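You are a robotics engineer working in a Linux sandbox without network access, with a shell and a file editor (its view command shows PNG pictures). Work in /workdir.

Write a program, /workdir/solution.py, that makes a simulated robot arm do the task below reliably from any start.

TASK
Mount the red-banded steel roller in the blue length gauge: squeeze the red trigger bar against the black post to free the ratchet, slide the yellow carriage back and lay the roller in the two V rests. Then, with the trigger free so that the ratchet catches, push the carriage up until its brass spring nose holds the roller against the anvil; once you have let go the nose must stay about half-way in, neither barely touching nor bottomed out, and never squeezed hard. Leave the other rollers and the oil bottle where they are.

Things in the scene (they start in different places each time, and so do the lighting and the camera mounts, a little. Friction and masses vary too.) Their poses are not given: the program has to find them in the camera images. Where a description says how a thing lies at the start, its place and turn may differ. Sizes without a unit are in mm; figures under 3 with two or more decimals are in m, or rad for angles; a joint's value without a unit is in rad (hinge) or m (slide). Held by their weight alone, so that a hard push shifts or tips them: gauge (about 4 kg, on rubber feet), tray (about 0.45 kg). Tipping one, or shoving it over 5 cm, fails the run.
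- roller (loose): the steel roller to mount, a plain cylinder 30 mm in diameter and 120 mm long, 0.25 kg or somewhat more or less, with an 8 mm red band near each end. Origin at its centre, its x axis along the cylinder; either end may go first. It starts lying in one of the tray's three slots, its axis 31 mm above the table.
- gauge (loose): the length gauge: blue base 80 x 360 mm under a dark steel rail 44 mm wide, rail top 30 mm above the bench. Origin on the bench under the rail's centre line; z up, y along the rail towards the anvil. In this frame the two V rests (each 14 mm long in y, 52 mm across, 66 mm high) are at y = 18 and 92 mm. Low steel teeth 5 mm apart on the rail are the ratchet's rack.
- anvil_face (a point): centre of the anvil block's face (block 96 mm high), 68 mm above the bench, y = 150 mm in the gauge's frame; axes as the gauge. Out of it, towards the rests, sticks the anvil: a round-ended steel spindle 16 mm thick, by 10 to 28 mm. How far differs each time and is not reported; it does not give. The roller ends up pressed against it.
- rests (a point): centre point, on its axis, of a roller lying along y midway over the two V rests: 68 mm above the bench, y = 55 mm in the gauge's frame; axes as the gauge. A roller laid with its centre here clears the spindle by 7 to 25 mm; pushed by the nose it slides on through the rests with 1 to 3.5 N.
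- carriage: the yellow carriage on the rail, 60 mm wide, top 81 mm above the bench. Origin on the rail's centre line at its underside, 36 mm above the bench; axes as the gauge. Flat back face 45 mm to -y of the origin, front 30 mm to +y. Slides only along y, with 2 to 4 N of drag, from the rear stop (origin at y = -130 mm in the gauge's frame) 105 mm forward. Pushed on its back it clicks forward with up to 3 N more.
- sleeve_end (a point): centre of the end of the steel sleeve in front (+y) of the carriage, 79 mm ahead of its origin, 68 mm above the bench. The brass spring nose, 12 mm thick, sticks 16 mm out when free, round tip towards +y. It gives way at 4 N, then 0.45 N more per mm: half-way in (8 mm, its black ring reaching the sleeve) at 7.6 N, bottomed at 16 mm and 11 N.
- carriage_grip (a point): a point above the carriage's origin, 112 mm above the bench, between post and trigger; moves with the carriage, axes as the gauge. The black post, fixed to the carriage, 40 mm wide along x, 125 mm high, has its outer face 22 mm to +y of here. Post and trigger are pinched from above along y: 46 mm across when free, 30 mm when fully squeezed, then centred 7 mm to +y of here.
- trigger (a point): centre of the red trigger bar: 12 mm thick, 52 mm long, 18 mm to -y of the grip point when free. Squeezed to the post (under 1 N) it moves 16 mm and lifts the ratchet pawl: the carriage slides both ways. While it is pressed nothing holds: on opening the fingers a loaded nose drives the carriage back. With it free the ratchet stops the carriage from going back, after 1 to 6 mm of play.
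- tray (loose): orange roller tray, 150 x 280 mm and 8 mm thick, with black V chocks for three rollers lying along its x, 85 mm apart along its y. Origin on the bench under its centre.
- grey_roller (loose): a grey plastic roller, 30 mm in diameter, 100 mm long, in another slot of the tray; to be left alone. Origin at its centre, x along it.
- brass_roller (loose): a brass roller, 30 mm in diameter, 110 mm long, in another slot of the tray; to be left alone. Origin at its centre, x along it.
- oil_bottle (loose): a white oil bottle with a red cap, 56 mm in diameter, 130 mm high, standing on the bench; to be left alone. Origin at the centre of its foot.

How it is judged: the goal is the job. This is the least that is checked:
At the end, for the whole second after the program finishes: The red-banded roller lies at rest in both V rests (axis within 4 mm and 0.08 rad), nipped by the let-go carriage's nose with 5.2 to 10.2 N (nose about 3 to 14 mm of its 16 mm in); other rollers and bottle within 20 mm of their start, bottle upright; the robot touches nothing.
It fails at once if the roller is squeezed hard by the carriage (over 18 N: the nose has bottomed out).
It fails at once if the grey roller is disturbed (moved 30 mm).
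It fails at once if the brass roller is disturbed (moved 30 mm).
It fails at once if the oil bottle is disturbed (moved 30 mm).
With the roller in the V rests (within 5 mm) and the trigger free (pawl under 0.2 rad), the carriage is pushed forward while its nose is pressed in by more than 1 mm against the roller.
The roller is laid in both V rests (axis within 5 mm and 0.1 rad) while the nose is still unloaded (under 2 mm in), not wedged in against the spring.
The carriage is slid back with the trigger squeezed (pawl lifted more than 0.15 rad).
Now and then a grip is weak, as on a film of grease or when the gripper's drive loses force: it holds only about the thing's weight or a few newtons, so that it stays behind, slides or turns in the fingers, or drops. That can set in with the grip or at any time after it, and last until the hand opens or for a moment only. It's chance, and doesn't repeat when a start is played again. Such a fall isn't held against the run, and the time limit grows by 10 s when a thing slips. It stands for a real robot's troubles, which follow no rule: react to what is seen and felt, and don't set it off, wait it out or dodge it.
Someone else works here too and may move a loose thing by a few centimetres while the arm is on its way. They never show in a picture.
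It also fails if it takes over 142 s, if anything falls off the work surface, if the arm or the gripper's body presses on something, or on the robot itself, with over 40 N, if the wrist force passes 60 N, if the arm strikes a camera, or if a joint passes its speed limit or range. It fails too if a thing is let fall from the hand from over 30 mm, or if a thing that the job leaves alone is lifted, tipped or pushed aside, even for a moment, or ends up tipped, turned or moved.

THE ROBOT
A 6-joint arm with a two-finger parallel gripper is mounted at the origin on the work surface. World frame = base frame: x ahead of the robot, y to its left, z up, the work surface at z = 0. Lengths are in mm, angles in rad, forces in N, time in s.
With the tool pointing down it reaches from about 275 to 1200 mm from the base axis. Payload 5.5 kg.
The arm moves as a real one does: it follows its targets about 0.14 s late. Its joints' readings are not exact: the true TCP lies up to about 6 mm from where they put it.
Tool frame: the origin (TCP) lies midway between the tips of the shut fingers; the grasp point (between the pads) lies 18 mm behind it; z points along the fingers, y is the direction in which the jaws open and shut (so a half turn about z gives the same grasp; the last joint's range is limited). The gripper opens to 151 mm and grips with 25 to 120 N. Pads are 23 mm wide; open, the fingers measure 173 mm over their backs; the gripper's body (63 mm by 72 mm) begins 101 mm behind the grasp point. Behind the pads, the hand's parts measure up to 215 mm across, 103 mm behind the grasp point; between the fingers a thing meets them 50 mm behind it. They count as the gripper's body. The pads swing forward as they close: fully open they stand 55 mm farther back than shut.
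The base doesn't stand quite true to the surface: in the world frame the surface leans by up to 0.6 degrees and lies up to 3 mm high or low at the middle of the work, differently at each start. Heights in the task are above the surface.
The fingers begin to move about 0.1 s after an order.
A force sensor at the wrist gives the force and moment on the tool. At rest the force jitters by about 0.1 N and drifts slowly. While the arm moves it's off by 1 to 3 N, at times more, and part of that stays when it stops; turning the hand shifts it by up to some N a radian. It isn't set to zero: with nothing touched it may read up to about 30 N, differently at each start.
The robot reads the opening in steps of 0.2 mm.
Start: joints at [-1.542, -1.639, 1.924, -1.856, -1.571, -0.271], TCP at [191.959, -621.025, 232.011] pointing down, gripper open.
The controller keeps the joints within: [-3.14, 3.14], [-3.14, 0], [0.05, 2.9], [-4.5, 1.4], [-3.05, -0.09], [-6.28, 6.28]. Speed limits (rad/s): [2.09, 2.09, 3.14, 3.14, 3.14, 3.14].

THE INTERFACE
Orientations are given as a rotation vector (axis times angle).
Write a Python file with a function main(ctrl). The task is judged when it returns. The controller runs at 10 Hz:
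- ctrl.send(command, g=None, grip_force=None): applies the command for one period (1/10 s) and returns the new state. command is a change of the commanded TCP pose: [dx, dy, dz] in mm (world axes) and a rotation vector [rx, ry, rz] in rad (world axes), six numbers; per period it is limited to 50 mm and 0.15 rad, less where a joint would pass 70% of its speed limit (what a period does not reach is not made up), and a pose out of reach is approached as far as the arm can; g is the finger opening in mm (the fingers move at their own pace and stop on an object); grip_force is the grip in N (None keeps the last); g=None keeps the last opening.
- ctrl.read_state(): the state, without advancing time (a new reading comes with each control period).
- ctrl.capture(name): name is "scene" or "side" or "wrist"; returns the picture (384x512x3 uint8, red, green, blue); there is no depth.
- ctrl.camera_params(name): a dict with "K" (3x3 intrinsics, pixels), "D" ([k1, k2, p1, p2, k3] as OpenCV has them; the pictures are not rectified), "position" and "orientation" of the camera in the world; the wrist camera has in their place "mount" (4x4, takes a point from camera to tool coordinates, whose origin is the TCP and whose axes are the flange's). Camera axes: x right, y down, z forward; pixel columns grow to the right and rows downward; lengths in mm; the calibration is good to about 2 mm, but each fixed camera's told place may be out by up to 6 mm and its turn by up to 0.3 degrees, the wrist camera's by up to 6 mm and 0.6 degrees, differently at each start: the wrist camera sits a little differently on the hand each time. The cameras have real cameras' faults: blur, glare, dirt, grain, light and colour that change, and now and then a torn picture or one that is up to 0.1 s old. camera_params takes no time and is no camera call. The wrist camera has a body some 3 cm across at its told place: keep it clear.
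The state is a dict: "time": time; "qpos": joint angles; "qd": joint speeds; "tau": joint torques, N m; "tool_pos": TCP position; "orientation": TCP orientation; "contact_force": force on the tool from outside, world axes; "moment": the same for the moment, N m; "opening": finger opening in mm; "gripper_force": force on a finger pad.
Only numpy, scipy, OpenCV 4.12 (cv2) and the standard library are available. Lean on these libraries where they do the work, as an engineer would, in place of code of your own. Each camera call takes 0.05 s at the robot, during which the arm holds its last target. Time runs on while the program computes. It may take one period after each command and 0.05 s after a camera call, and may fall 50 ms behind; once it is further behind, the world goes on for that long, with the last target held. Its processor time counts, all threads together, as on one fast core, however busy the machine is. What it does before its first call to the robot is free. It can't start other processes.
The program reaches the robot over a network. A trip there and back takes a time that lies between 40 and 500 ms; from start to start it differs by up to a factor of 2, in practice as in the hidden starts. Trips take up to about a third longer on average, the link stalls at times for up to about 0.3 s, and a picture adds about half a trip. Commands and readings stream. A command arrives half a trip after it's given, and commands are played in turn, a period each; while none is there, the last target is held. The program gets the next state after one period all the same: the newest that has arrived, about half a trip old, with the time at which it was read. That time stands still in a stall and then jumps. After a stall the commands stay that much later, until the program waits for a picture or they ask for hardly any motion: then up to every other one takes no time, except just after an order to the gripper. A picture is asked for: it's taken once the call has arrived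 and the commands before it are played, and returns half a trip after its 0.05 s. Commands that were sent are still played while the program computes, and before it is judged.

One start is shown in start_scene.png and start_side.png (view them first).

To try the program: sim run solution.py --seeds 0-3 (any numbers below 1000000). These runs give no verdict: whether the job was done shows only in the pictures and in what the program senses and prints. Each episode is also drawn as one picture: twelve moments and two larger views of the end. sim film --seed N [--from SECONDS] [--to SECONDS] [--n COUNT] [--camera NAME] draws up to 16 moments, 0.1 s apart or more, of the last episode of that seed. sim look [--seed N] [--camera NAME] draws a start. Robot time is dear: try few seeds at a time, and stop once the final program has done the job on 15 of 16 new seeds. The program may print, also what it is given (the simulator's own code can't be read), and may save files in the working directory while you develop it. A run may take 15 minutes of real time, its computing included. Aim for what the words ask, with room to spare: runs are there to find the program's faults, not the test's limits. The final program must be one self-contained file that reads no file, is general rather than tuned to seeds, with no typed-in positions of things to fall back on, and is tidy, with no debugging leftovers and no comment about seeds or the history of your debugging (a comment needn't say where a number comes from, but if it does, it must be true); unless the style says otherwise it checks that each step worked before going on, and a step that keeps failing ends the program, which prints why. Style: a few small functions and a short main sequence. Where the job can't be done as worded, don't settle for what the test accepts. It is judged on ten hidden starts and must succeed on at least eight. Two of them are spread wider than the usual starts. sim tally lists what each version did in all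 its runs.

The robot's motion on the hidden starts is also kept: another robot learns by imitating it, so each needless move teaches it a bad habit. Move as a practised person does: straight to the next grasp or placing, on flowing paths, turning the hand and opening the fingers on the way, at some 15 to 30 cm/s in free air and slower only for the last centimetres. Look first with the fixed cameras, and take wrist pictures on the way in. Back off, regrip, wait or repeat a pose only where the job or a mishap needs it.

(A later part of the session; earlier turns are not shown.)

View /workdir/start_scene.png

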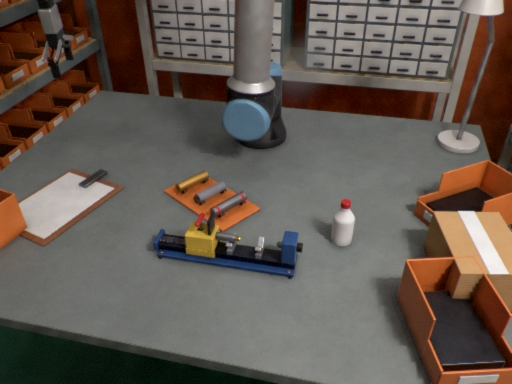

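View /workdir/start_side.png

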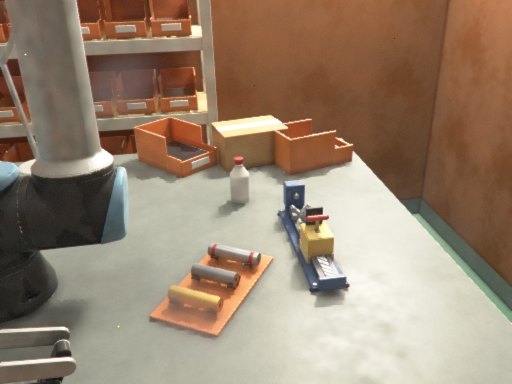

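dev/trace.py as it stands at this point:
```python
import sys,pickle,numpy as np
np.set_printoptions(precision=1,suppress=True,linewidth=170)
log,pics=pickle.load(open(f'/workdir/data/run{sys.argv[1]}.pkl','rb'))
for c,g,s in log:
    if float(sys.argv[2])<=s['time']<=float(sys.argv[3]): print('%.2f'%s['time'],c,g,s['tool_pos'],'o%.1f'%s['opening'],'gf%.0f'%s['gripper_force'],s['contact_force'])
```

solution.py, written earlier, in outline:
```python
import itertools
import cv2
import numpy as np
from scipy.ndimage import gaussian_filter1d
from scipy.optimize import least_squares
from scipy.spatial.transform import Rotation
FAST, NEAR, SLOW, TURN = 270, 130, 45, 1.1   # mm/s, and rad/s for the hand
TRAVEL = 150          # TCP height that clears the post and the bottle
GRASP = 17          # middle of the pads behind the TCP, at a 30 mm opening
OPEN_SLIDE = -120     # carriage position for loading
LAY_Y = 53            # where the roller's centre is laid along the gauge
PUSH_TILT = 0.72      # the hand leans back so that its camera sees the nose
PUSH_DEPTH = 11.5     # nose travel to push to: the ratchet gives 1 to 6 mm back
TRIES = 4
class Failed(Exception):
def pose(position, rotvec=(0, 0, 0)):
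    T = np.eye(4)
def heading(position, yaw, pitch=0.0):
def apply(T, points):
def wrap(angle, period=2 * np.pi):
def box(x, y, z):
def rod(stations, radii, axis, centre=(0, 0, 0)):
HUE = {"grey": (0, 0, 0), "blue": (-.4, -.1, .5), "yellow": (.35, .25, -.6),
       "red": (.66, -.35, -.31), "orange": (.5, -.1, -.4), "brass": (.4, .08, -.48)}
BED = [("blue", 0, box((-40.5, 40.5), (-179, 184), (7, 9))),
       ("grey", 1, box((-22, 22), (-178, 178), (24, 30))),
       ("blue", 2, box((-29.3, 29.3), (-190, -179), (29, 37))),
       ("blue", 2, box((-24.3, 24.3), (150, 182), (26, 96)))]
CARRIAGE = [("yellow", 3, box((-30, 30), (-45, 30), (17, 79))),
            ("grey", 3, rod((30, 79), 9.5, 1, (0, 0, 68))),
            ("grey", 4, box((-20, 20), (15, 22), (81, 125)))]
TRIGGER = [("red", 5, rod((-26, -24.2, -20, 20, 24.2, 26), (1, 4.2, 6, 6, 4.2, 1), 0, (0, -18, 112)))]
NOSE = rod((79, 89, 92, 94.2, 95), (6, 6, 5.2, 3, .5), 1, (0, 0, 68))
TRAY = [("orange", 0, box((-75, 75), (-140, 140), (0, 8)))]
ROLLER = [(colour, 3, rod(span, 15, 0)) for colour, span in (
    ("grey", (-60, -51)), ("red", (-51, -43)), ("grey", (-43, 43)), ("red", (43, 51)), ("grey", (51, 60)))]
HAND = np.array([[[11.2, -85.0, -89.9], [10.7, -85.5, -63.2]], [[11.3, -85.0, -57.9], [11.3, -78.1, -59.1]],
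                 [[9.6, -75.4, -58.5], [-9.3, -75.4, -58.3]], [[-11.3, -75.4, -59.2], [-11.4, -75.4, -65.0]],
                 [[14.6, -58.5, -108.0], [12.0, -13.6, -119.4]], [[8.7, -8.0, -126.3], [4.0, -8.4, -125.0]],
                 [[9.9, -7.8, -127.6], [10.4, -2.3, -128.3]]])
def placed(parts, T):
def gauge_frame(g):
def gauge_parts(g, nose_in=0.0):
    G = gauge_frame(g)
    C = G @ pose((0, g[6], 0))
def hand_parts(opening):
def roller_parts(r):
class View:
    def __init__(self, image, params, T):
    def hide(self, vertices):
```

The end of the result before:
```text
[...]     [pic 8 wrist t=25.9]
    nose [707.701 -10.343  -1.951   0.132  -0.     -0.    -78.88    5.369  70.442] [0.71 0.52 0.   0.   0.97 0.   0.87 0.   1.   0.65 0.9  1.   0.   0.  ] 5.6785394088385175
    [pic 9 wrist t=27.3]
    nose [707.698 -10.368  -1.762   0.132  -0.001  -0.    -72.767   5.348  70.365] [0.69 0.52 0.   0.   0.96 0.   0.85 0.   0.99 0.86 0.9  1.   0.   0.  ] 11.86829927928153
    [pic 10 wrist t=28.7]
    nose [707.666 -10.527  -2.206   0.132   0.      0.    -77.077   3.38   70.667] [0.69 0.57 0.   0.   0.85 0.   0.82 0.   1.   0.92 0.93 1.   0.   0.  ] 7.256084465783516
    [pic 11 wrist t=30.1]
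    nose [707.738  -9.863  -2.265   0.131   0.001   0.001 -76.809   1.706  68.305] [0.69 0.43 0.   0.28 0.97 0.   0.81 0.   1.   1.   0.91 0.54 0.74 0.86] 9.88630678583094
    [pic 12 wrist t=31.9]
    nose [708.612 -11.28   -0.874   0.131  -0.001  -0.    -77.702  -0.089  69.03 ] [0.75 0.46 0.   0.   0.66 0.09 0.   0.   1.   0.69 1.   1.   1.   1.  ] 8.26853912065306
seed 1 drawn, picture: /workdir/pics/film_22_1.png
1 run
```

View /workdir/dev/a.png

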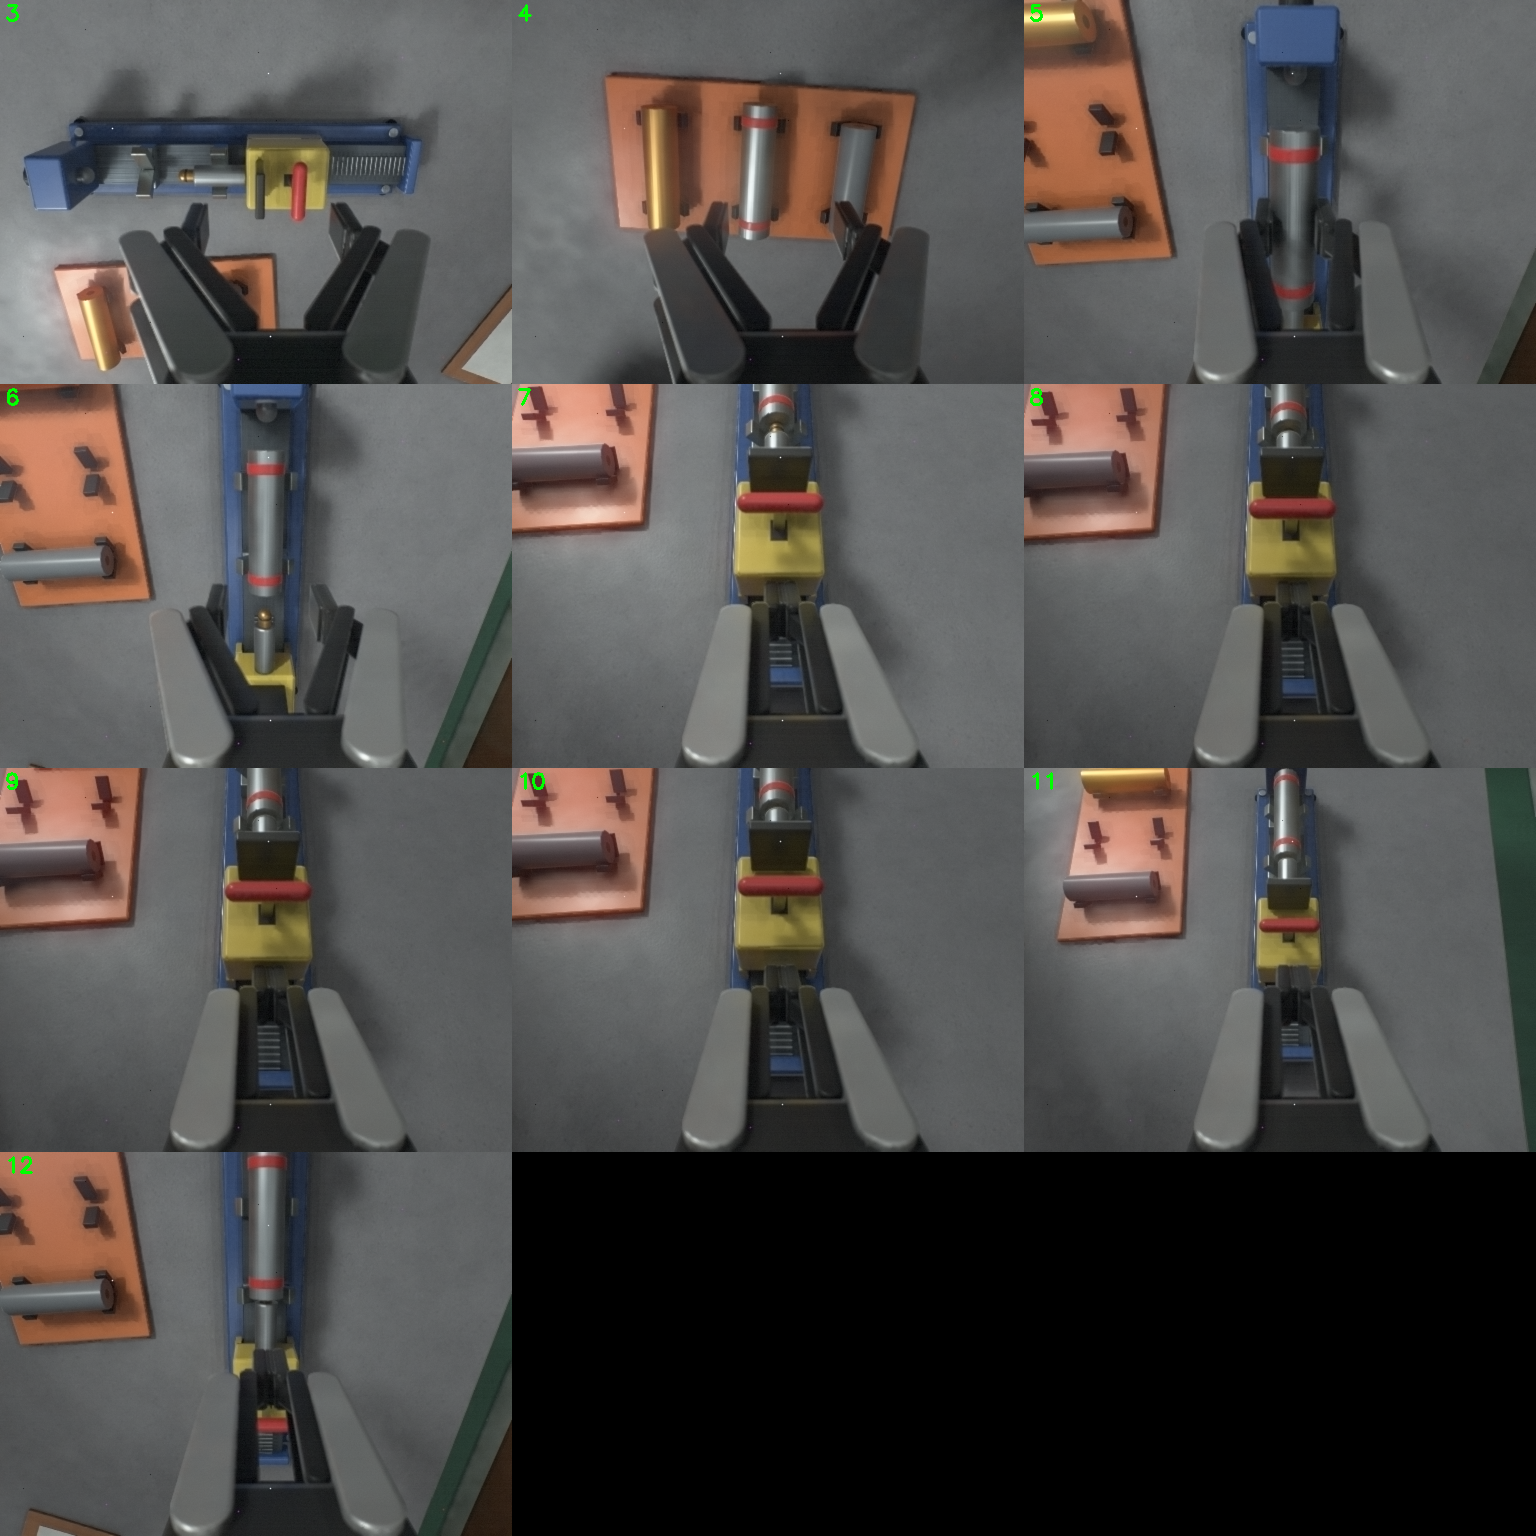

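```bash
cd /workdir; python3 - <<'E'
import pickle,cv2,numpy as np
log,pics=pickle.load(open('data/run1.pkl','rb'))
def z(i,x0,y0,w=70,h=100,k=5): 
    a=pics[i][1][y0:y0+h,x0:x0+w,::-1]; a=(255*(a/255.)**.7).astype(np.uint8)
    return cv2.resize(a,None,fx=k,fy=k,interpolation=cv2.INTER_CUBIC)
cv2.imwrite('dev/a.png',np.vstack([np.hstack([z(i,230,0) for i in (7,8,9,10)]),np.hstack([z(11,230,40),z(12,230,100),z(6,230,0),z(6,230,180)])]))
E
python3 dev/trace.py 1 17.5 30 | awk '{print}' | cut -c1-120
```

View /workdir/dev/a.png

```text
17.66 [700.9  35.8 104.9] None [700.5  35.8 107.1] o26.7 gf61 [-1.2 -2.6 -5.9]
17.78 [701.2  35.8  98.4] None [700.5  35.8 107.1] o26.7 gf61 [-1.  -2.4 -5.8]
17.88 [701.7  35.8  88. ] None [700.5  35.8 107.1] o26.7 gf61 [-1.2 -2.7 -5.9]
17.96 [702.2  35.9  76.3] None [700.5  35.8 107.1] o26.7 gf61 [-1.1 -2.4 -6.1]
18.08 [702.5  35.9  66.9] None [700.6  35.8 106.1] o26.7 gf61 [-0.7 -2.6 -5.8]
18.19 [702.7  35.9  60.5] None [700.8  35.8 103.6] o26.7 gf61 [-0.7 -2.5 -4.5]
18.25 [702.7  35.9  57.2] None [701.   35.8 100.7] o26.7 gf61 [-0.9 -2.6 -4.2]
18.38 [702.7  35.9  55.7] None [701.6  35.8  89.2] o26.7 gf61 [-0.9 -2.5 -5.1]
18.49 [702.7  35.9  55.2] None [701.9  35.9  77.6] o26.7 gf61 [-1.8 -2.2 -5.4]
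18.59 [702.7  35.9  55.2] None [702.1  36.   68.3] o26.7 gf61 [-1.4 -2.  -6.5]
18.68 [702.7  35.9  55.2] None [702.2  36.   62.2] o26.7 gf61 [-1.  -3.  -6.1]
18.77 [702.7  35.9  55.2] 55 [702.2  36.   58.3] o26.7 gf61 [-1.5 -2.3 -6.1]
18.82 [702.7  35.9  55.2] 55 [702.3  36.   57. ] o26.7 gf61 [-1.  -2.6 -5.9]
18.99 [702.7  35.9  55.2] 55 [702.4  36.   55.2] o26.7 gf61 [-1.  -2.5 -5.9]
19.09 [702.7  35.9  57.8] None [702.4  36.   55. ] o26.7 gf61 [-1.1 -2.8 -5.8]
19.19 [702.7  35.9  64.3] None [702.4  36.   54.9] o28.3 gf30 [-1.1 -2.6 -5.4]
19.29 [702.7  35.9  74.7] None [702.7  35.9  55.2] o43.7 gf0 [-0.9 -2.6 -2.7]
19.36 [702.9  34.4  88.4] None [702.7  35.9  55.2] o54.0 gf0 [-1.1 -2.6 -2.6]
19.49 [703.7  28.8 103.9] None [702.6  35.9  55.7] o55.0 gf0 [-1.  -2.7 -2.9]
19.59 [704.9  19.8 119.7] None [702.6  35.9  58.5] o55.0 gf0 [-1.3 -2.9 -3.3]
19.66 [706.2  10.7 132.3] None [702.5  35.9  62.1] o55.0 gf0 [-2.1 -2.8 -3.2]
19.79 [707.    4.6 139.6] None [702.6  35.6  74.4] o55.0 gf0 [-0.3 -3.2 -3.3]
19.89 [707.2   2.9 141.7] None [703.   33.6  87.4] o55.0 gf0 [-1.2 -1.3 -3. ]
19.98 [707.2   2.9 141.7] None [703.7  29.  101. ] o55.0 gf0 [-2.5 -2.  -2.8]
20.09 [707.2   2.9 141.7] None [705.1  20.5 117.3] o55.0 gf0 [-1.5 -1.9 -2.9]
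20.90 [707.9  -2.4 142. ] 0 [707.2   2.9 141.7] o55.0 gf0 [-0.9 -2.9 -2.7]
21.02 [709.7 -15.8 142.6] 0 [707.2   2.9 141.7] o55.0 gf0 [-1.1 -2.8 -2.6]
21.11 [712.5 -37.2 143.5] 0 [707.2   2.9 141.7] o55.0 gf0 [-1.1 -2.8 -2.7]
21.20 [716.  -64.  144.7] 0 [707.2   2.9 141.7] o55.0 gf0 [-1.3 -1.2 -2.8]
21.28 [719.5 -90.7 145.8] 0 [707.4   1.1 141.8] o49.9 gf0 [-0.8 -1.7 -3.2]
21.40 [ 723.1 -117.4  147. ] 0 [708.5  -7.1 142.1] o31.3 gf0 [-2.3 -0.4 -2.4]
21.52 [ 726.6 -144.2  148.2] 0 [710.8 -24.6 142.6] o12.7 gf0 [-1.7 -2.9 -3.3]
21.61 [ 729.9 -169.2  148.5] 0 [713.  -41.5 143.2] o0.4 gf0 [-2.5 -1.5 -2. ]
21.72 [ 732.3 -187.7  145.5] 0 [716.5 -67.5 144.2] o0.0 gf0 [-1.  -3.3  0.2]
21.82 [ 733.6 -197.7  138.3] 0 [720.1 -93.8 145.4] o0.0 gf0 [-1.  -3.  -0.8]
21.88 [ 733.9 -200.1  127.4] 0 [ 722.4 -111.6  146.2] o0.0 gf0 [-1.9 -4.2 -1.6]
22.01 [ 733.7 -198.7  114.4] 0 [ 726.8 -144.5  147.5] o0.0 gf0 [-0.5 -4.1 -2.5]
22.12 [ 733.5 -197.2  101.5] 0 [ 729.9 -168.1  147.2] o0.0 gf0 [-0.1 -3.4 -2.2]
22.21 [ 733.3 -195.7   88.6] 0 [ 731.9 -183.8  144.4] o0.0 gf0 [-0.  -5.3 -1.6]
22.30 [ 733.1 -194.    77. ] 0 [ 733.2 -194.   138.3] o0.0 gf0 [ 0.  -5.9 -1.5]
22.36 [ 732.8 -191.5   68.6] 0 [ 733.6 -197.4  133. ] o0.0 gf0 [-0.9 -6.3 -1.8]
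22.52 [ 732.3 -188.1   64. ] 0 [ 733.8 -198.6  114.4] o0.0 gf0 [-1.1 -4.9 -1.5]
22.62 [ 731.8 -183.9   62.7] 0 [ 733.6 -197.1  100.7] o0.0 gf0 [-1.2 -4.4 -1.4]
22.70 [ 731.2 -179.4   62.8] 0 [ 733.4 -196.    91.3] o-0.0 gf0 [-1.2 -5.2 -1.6]
22.82 [ 730.6 -175.    62.8] 0 [ 733.  -193.8   78.2] o0.0 gf0 [-0.7 -4.2 -1.9]
22.92 [ 730.  -170.5   62.8] 0 [ 732.6 -191.2   70. ] o-0.0 gf0 [-0.5 -4.1 -2.2]
23.00 [ 729.4 -166.1   62.8] 0 [ 732.3 -188.5   65.8] o0.0 gf3 [ -0.4 -10.    3.1]
23.12 [ 728.8 -161.6   62.8] 0 [ 731.9 -183.9   63.6] o-0.0 gf2 [-1.  -8.3  1.6]
23.22 [ 728.2 -157.1   62.8] 0 [ 731.4 -180.    63.2] o0.0 gf4 [  0.3 -10.7   2.5]
23.30 [ 727.6 -152.9   62.8] 0 [ 731.  -176.3   63.1] o-0.0 gf2 [-0.6 -7.1  1.9]
23.38 [ 727.2 -149.7   62.8] 0 [ 730.5 -172.7   63.1] o-0.0 gf2 [-0.7 -7.8  2. ]
23.49 [ 726.9 -147.9   62.8] 0 [ 729.9 -167.9   63.1] o0.0 gf3 [-0.5 -9.9  1.3]
23.60 [ 726.8 -147.2   62.8] 0 [ 729.2 -163.1   63.1] o0.0 gf3 [ -0.4 -10.3   1.7]
23.73 [ 726.8 -147.2   62.8] None [ 728.5 -157.6   63.1] o0.0 gf2 [-1.  -9.3  1. ]
23.81 [ 726.8 -147.2   62.8] None [ 728.  -154.2   63.1] o0.0 gf3 [ -0.2 -10.1   1.3]
24.50 [ 726.8 -146.8   62.8] None [ 727.2 -148.    63.1] o0.0 gf3 [ -0.2 -10.6   1.3]
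24.61 [ 726.6 -145.7   62.8] None [ 727.2 -148.    63.1] o0.0 gf3 [ -0.  -10.8   1.5]
24.71 [ 726.4 -143.9   62.8] None [ 727.3 -148.    63.1] o0.0 gf3 [ -0.2 -10.8   1.2]
24.75 [ 726.1 -141.8   62.8] None [ 727.2 -148.    63.1] o0.0 gf3 [ -0.1 -10.7   1.3]
24.89 [ 725.9 -140.2   62.8] None [ 727.2 -147.8   63.1] o0.0 gf3 [ -0.2 -10.9   1.4]
25.00 [ 725.8 -139.4   62.8] None [ 727.1 -147.1   63.1] o0.0 gf3 [  0.2 -11.3   1.4]
25.04 [ 725.7 -139.1   62.8] None [ 727.1 -146.7   63.1] o0.0 gf4 [ -0.1 -11.3   1.7]
25.20 [ 725.7 -139.1   62.8] None [ 726.8 -144.3   63.1] o0.0 gf5 [  0.1 -13.5   1.4]
25.31 [ 725.7 -139.1   62.8] None [ 726.6 -142.5   63.1] o0.0 gf5 [  0.2 -13.4   1.4]
25.93 [ 725.7 -138.6   62.8] None [ 726.3 -140.2   63.1] o0.0 gf5 [ -0.  -14.3   1.4]
26.09 [ 725.5 -137.5   62.8] None [ 726.3 -140.2   63.1] o0.0 gf5 [  0.  -14.5   1.3]
26.18 [ 725.3 -135.9   62.8] None [ 726.3 -140.2   63.1] o0.0 gf5 [  0.1 -14.4   1.2]
26.27 [ 725.1 -134.4   62.8] None [ 726.3 -140.2   63.1] o0.0 gf5 [  0.2 -14.4   1.3]
26.37 [ 725.  -133.6   62.8] None [ 726.3 -140.2   63.1] o0.0 gf5 [ -0.  -14.4   1.3]
26.48 [ 724.9 -133.3   62.8] None [ 726.2 -139.8   63.1] o0.0 gf5 [  0.  -14.7   1.2]
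26.58 [ 724.9 -133.3   62.8] None [ 726.1 -138.9   63.1] o0.0 gf6 [  0.  -15.6   1.2]
26.63 [ 724.9 -133.3   62.8] None [ 726.  -138.2   63.1] o0.0 gf6 [ -0.1 -16.    1.3]
27.37 [ 725.1 -134.2   62.8] None [ 725.6 -134.7   63.1] o0.0 gf6 [  0.  -17.    1.1]
27.50 [ 725.4 -136.4   62.8] None [ 725.6 -134.7   63.1] o0.0 gf6 [ -0.1 -16.9   1.1]
27.59 [ 725.8 -139.7   62.8] None [ 725.6 -134.7   63.1] o0.0 gf6 [  0.1 -17.1   1. ]
27.72 [ 726.2 -142.8   62.8] None [ 725.6 -134.7   63.1] o0.0 gf6 [  0.  -16.9   1. ]
27.80 [ 726.5 -144.6   62.8] None [ 725.6 -134.9   63.1] o0.0 gf6 [ -0.1 -15.5   0.6]
27.90 [ 726.5 -145.2   62.8] None [ 725.5 -135.2   63.1] o0.0 gf4 [ -0.1 -11.8   0.8]
28.02 [ 726.5 -145.2   62.8] None [ 725.8 -137.3   63.1] o0.0 gf2 [-0.6 -7.4  1. ]
28.12 [ 726.5 -145.2   62.8] None [ 725.8 -139.5   62.9] o0.0 gf0 [-0.6 -3.7 -1.7]
28.77 [ 726.7 -146.3   68.1] None [ 726.5 -145.2   62.8] o0.0 gf0 [-1.  -4.3 -1.9]
28.87 [ 727.  -149.    81.3] None [ 726.5 -145.2   62.8] o0.0 gf0 [-0.7 -4.2 -1.8]
28.99 [ 727.6 -153.3  102.4] None [ 726.5 -145.2   62.8] o0.0 gf0 [-0.9 -4.1 -1.8]
29.10 [ 728.3 -157.9  125.3] None [ 726.5 -145.2   62.9] o0.0 gf0 [-0.9 -3.9 -2.6]
29.19 [ 728.7 -161.1  141.1] None [ 726.5 -145.5   65. ] o0.0 gf0 [-1.3 -3.6 -3. ]
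29.26 [ 728.9 -162.7  149. ] None [ 726.4 -146.4   69.4] o0.0 gf0 [-1.3 -3.4 -3.5]
29.34 [ 728.9 -163.1  150.8] None [ 726.7 -148.4   79.3] o0.0 gf0 [-1.2 -4.  -3.4]
29.43 [ 728.9 -163.1  150.8] None [ 727.3 -151.9   95.7] o0.0 gf0 [-0.7 -3.3 -2.8]
29.60 [ 728.9 -163.1  150.8] None [ 728.7 -158.9  128.8] o-0.0 gf0 [ 0.4 -4.1 -0.7]
```

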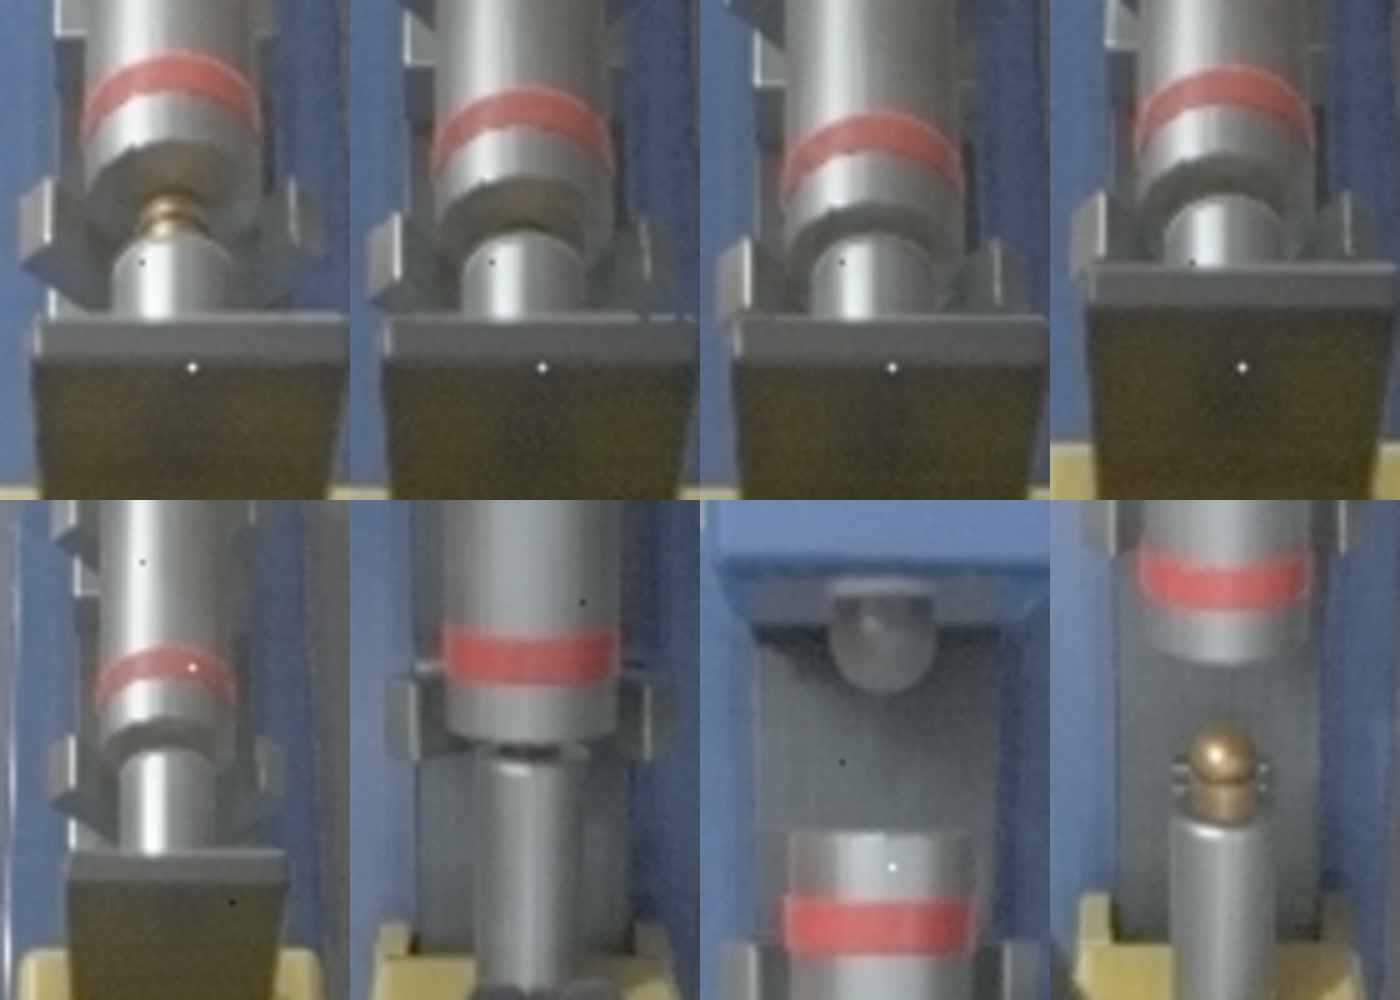

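```bash
cd /workdir; cat > dev/lib.py <<'E'
import sys,pickle;sys.path.insert(0,'/workdir')
from solution import *
np.set_printoptions(suppress=True,linewidth=170,precision=3)
def load(name):
    log,pics=pickle.load(open(f'/workdir/data/{name}.pkl','rb')); M=calibrate_mount(*[p for p in pics if p[0]=='wrist'][0][1:3]); V=[]
    for n,im,par,st in pics:
        if n=='wrist':
            T=pose(st['tool_pos'],st['orientation']); v=View(im,par,T@M); v.tool=T
            for p in hand_parts(st['opening']): v.hide(apply(T,p))
        else: v=View(im,par,pose(par['position'],par['orientation']))
        v.st=st; V.append(v)
    return V,M
def draw(v,parts,roi=(0,0,512,384),k=2,backdrop='grey'):
    x0,y0,w,h=roi; im=np.uint8(255*(v.image/255).clip(0,1)**.8)[...,::-1].copy(); im[v.hidden>0,0]//=2
    im=cv2.resize(im[y0:y0+h,x0:x0+w],None,fx=k,fy=k,interpolation=cv2.INTER_CUBIC)
    for p in Outline(v,parts,backdrop).pixels(parts): cv2.circle(im,tuple(np.int32(((p-(x0,y0)+.5)*k-.5)*16)),16,(0,255,0),-1,shift=4)
    return im
E
cat > dev/t.py <<'E'
from lib import *
V,M=load('run1')
def P(x): return gauge_parts(x,max(x[6]+155-x[8],0))+placed(ROLLER,gauge_frame(x)@heading((0,x[8],68),np.pi/2))
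X=[[707.698,-10.368,-1.762,0.132,-0.001,0,-72.767,5.348,70.365],[708.612,-11.28,-0.874,0.131,-0.001,-0.,-77.702,-0.089,69.03]]
cv2.imwrite('dev/a.png',np.hstack([draw(V[9],P(np.array(X[0])),(200,0,140,330),4),draw(V[12],P(np.array(X[1])),(200,0,140,330),4),draw(V[6],gauge_parts(np.array([708.358,-10.021,0.85,0.134,0.001,0,-131.361,3.534])),(200,0,140,330),4)]))
E
python3 dev/t.py
```

View /workdir/dev/a.png

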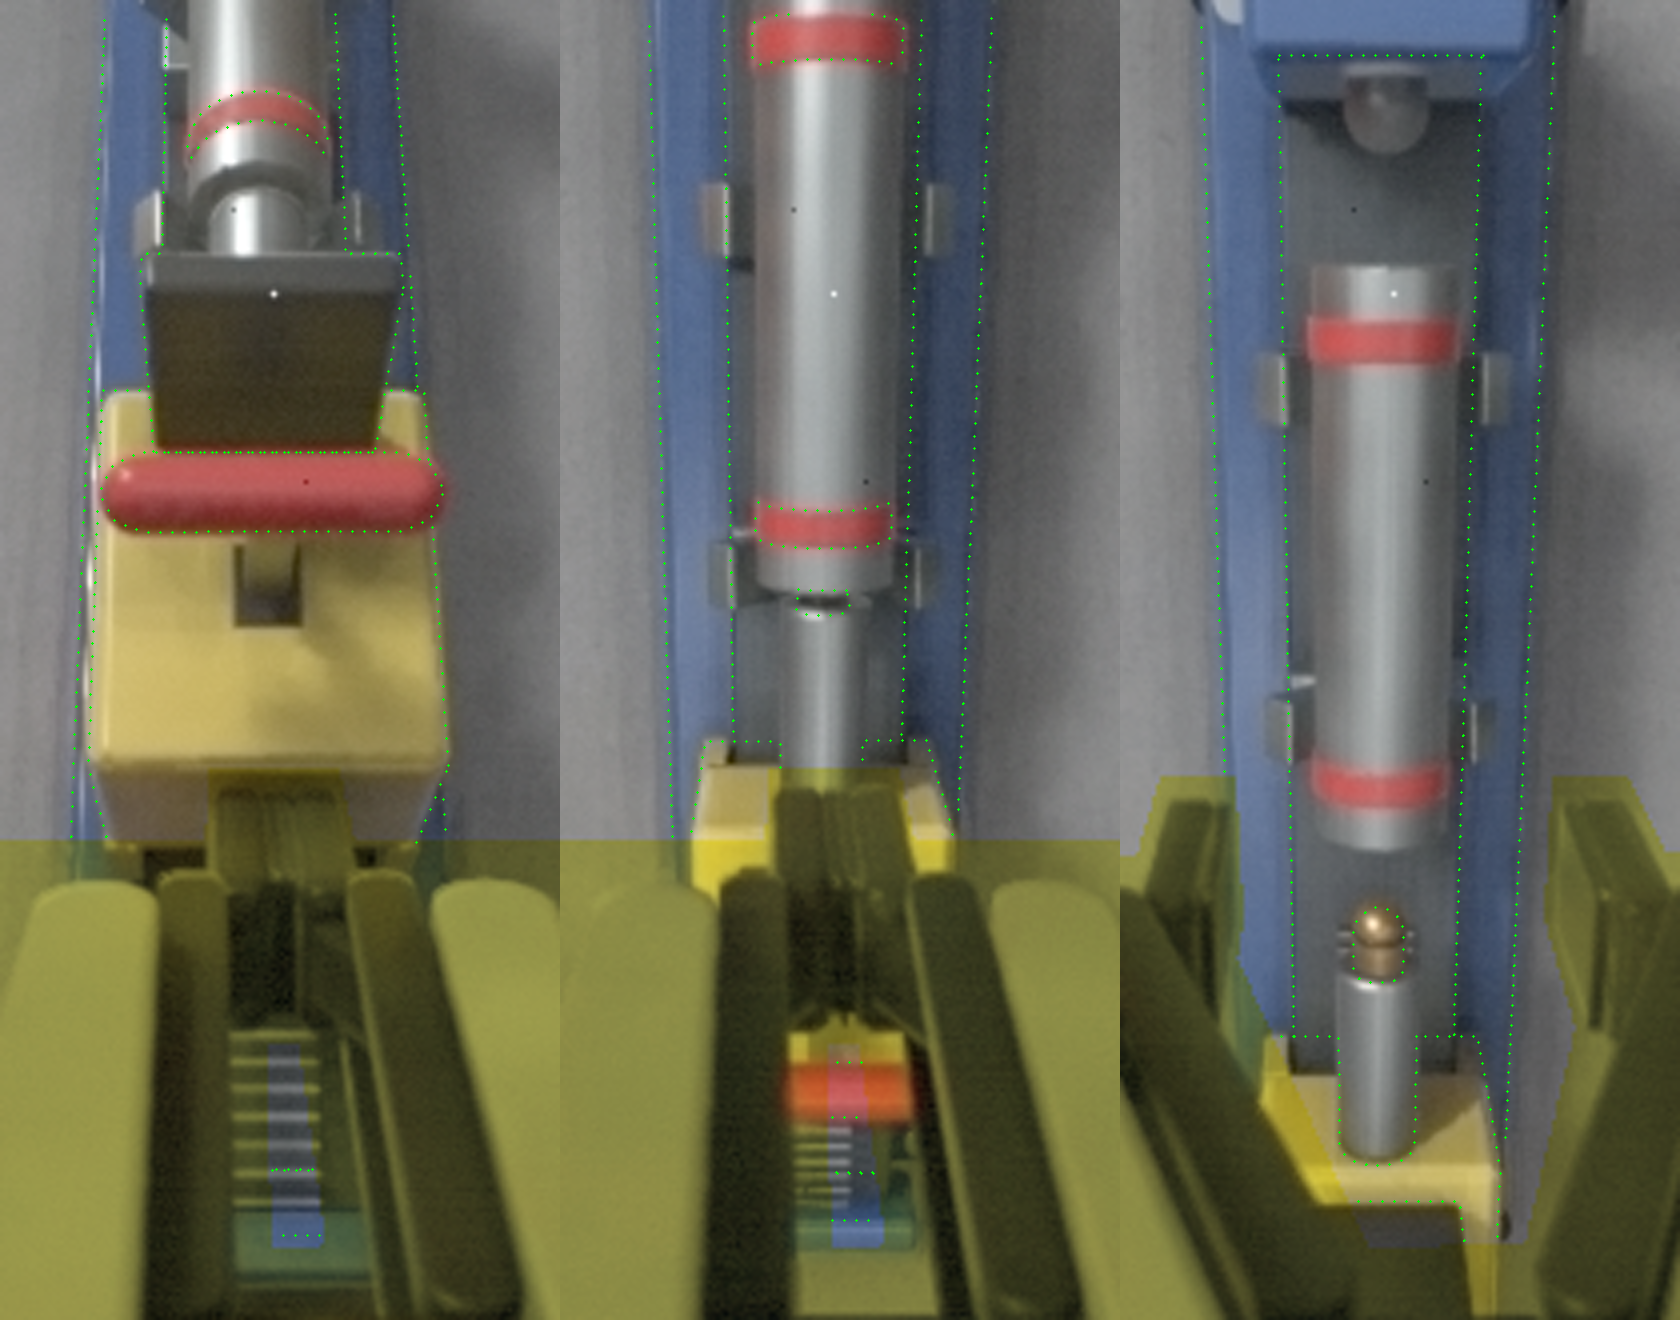

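```bash
cd /workdir; cat > dev/ba2.py <<'E'
from lib import *
import solution as S
HUE['none']=(0,0,0)
V,M=load('run1'); o,l=pickle.load(open('data/survey1.pkl','rb'))
W=[]
for i in (0,1,2,3,4,5,6,9):
    T=pose(o[i]['state']['tool_pos'],o[i]['state']['orientation']); v=View(o[i]['img'],o[i]['par'],T@M); v.tool=T
    for p in hand_parts(o[i]['state']['opening']): v.hide(apply(T,p))
    W.append((v,0))
W+=[(V[3],0),(V[6],1),(V[7],2),(V[8],3),(V[9],4),(V[10],5),(V[11],5),(V[12],5)]
def rb(x,y,z,r):
    B=box(x,y,z); sg=np.sign(B-B.mean(0)); return np.vstack([B-sg*r*m for m in ((0,1,1),(1,0,1),(1,1,0))])
D0=dict(bz0=4,bz1=12,bx=40,by0=-178,by1=183,rx=22,rz0=20,sx=30,sy0=-190,sy1=-178,sz0=20,sz1=40,ax=25,ay1=182,az0=20,ar=1.5,cr=1.5,cx=30,cy0=-45,cy1=30,kx=24,kz=17,cz0=34,py0=14,py1=22,pz=125,sr=9.5,se=79,b0=43,b1=51,tz=112)
keys=list(D0); n=len(W)
def model(d,G,c,tr,ry):
    C=G@pose([0,c,0]); di=0 if ry is None else max(c+155-ry,0)
    P=placed([('blue',0,box((-d['bx'],d['bx']),(d['by0'],d['by1']),(d['bz0'],d['bz1']))),('grey',1,box((-d['rx'],d['rx']),(-178,178),(d['rz0'],30))),
      ('blue',2,box((-d['sx'],d['sx']),(d['sy0'],d['sy1']),(d['sz0'],d['sz1']))),('blue',2,rb((-d['ax'],d['ax']),(150,d['ay1']),(d['az0'],96),d['ar']))],G)
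    P+=placed([('yellow',3,rb((-d['cx'],d['cx']),(d['cy0'],d['cy1']),(d['cz0'],81),d['cr']))]+[('yellow',2,box((s*d['kx'],s*d['cx']),(d['cy0'],d['cy1']),(d['kz'],40))) for s in (1,-1)]+
      [('grey',3,rod((30,d['se']),d['sr'],1,(0,0,68))),('brass',3,np.maximum(NOSE-(0,di,0),(-99,d['se'],0))),('grey',4,box((-20,20),(d['py0'],d['py1']),(81,d['pz']))),('red',5,TRIGGER[0][2]+(0,tr,d['tz']-112))],C)
    if ry is not None: P+=placed([(c,3,rod(s,15,0)) for c,s in (('grey',(-60,-d['b1'])),('red',(-d['b1'],-d['b0'])),('grey',(-d['b0'],d['b0'])),('red',(d['b0'],d['b1'])),('grey',(d['b1'],60)))],G@heading((0,ry,68),np.pi/2))
    return P
x0=np.r_[708.5,-16.5,1.5,.133,0,0,[-41,-123,-80.5,-72.6,-66.5,-71],[3.5,3,5,5,5,2],[0,52,76,76],np.zeros(6),np.zeros(6*n),list(D0.values())]
sg=np.r_[9,9,9,.1,.01,.01,[9]*6,[4]*6,[9]*4,[1.5]*3,[.004]*3,np.tile([.5,.5,.5,.001,.001,.001],n),[3]*len(keys)]
K0=28+6*n
for k in ('cx','cy0','cy1','py1','pz','se','bx','rx'): sg[K0+keys.index(k)]=.3
def parts(x,j):
    k=W[j][1]; v=W[j][0]; P=model(dict(zip(keys,x[K0:])),gauge_frame(x),x[6+k],x[12+k],None if k==0 else x[18+min(k,3)])
    T=v.tool@pose(x[28+6*j:31+6*j],x[31+6*j:34+6*j])@M@pose(x[22:25],x[25:28])
    return placed(P,v.T@np.linalg.inv(T))
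x=x0.copy()
for reach in (6,4,3,3,2.5,2.5):
    As,bs=[],[]
    for j in range(n):
        v=W[j][0]; ol=Outline(v,parts(x,j),'grey'); p=ol.pixels(parts(x,j)); ok,e=find_edges(v,p,ol.normal,ol.contrast,reach)
        ok&=~((ol.part==3)&(ol.outer==1))
        J=np.zeros((len(p),len(x)))
        for i in list(range(28))+list(range(28+6*j,34+6*j))+list(range(K0,len(x))):
            d=np.zeros(len(x)); d[i]=1e-4; J[:,i]=((ol.pixels(parts(x+d,j))-p)*ol.normal).sum(1)/1e-4
        As.append(J[ok]*sg); bs.append(((p-e)*ol.normal).sum(1)[ok])
    A=np.vstack(As); b=np.concatenate(bs); st=0*x
    for _ in range(8):
        w=1/((reach/4)**2+(b+A@st)**2); st=-np.linalg.solve(A.T*w@A+6*np.eye(len(x)),A.T*w@b+6*(x-x0)/sg)
    x=x+st*sg; print(reach,np.median(abs(b+A@st)))
print(x[:6],x[6:12],x[12:18],x[18:22],x[22:28],sep='\n'); print(x[28:K0].reshape(-1,6)); print({k:round(float(v),1) for k,v in zip(keys,x[K0:])})
print('d',x[8:12]+155-x[[20,21,21,21]])
cv2.imwrite('dev/a.png',np.vstack([np.hstack([draw(W[j][0],parts(x,j),(200,0,140,260),3) for j in (3,9,12,15)]),draw(W[8][0],parts(x,8),(10,110,420,120),4)]))
E
OMP_NUM_THREADS=1 python3 dev/ba2.py
```

View /workdir/dev/a.png

```text
6 0.3505512251255325
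4 0.3373119095534003
3 0.32261689432855656
3 0.31880799412241745
2.5 0.3111694242100455
2.5 0.3088495384518022
[709.691 -16.85    1.142   0.129  -0.004  -0.   ]
[ -41.324 -121.651  -79.17   -72.023  -65.851  -68.843]
[3.326 3.    7.425 4.009 4.044 0.245]
[ 0.    54.418 75.601 76.054]
[ 0.426 -0.942 -0.076  0.003 -0.     0.004]
[[-0.533  0.123 -0.317 -0.    -0.001  0.   ]
 [-0.102  0.038  0.065 -0.    -0.     0.001]
 [ 0.298 -0.203  0.13  -0.    -0.     0.   ]
 [ 0.425 -0.194  0.258  0.     0.    -0.   ]
 [ 0.027 -0.205  0.187 -0.     0.    -0.   ]
 [-0.419 -0.185  0.254 -0.    -0.     0.   ]
 [ 0.155 -0.688  0.282  0.001  0.    -0.   ]
 [-0.44  -0.586  0.574  0.    -0.    -0.   ]
 [-0.02   0.231  0.055 -0.    -0.     0.001]
 [-0.012  0.069  0.067 -0.     0.     0.   ]
 [ 0.087  0.367 -0.392 -0.     0.    -0.   ]
 [ 0.14   0.387 -0.389 -0.     0.    -0.   ]
 [ 0.042  0.407 -0.405 -0.     0.    -0.   ]
 [ 0.298  0.418 -0.297  0.     0.    -0.   ]
 [ 0.322  0.275 -0.208 -0.     0.    -0.   ]
 [-0.167 -0.207  0.162  0.     0.    -0.   ]]
{'bz0': 5.5, 'bz1': 9.1, 'bx': 40.3, 'by0': -178.6, 'by1': 185.2, 'rx': 21.9, 'rz0': 23.2, 'sx': 29.0, 'sy0': -189.4, 'sy1': -179.0, 'sz0': 28.4, 'sz1': 38.5, 'ax': 25.5, 'ay1': 184.3, 'az0': 20.0, 'ar': 2.6, 'cr': 3.0, 'cx': 29.9, 'cy0': -45.1, 'cy1': 30.1, 'kx': 24.0, 'kz': 17.2, 'cz0': 34.7, 'py0': 14.5, 'py1': 21.4, 'pz': 124.8, 'sr': 9.8, 'se': 79.3, 'b0': 42.3, 'b1': 50.5, 'tz': 112.9}
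d [ 0.229  6.923 13.094 10.102]
```

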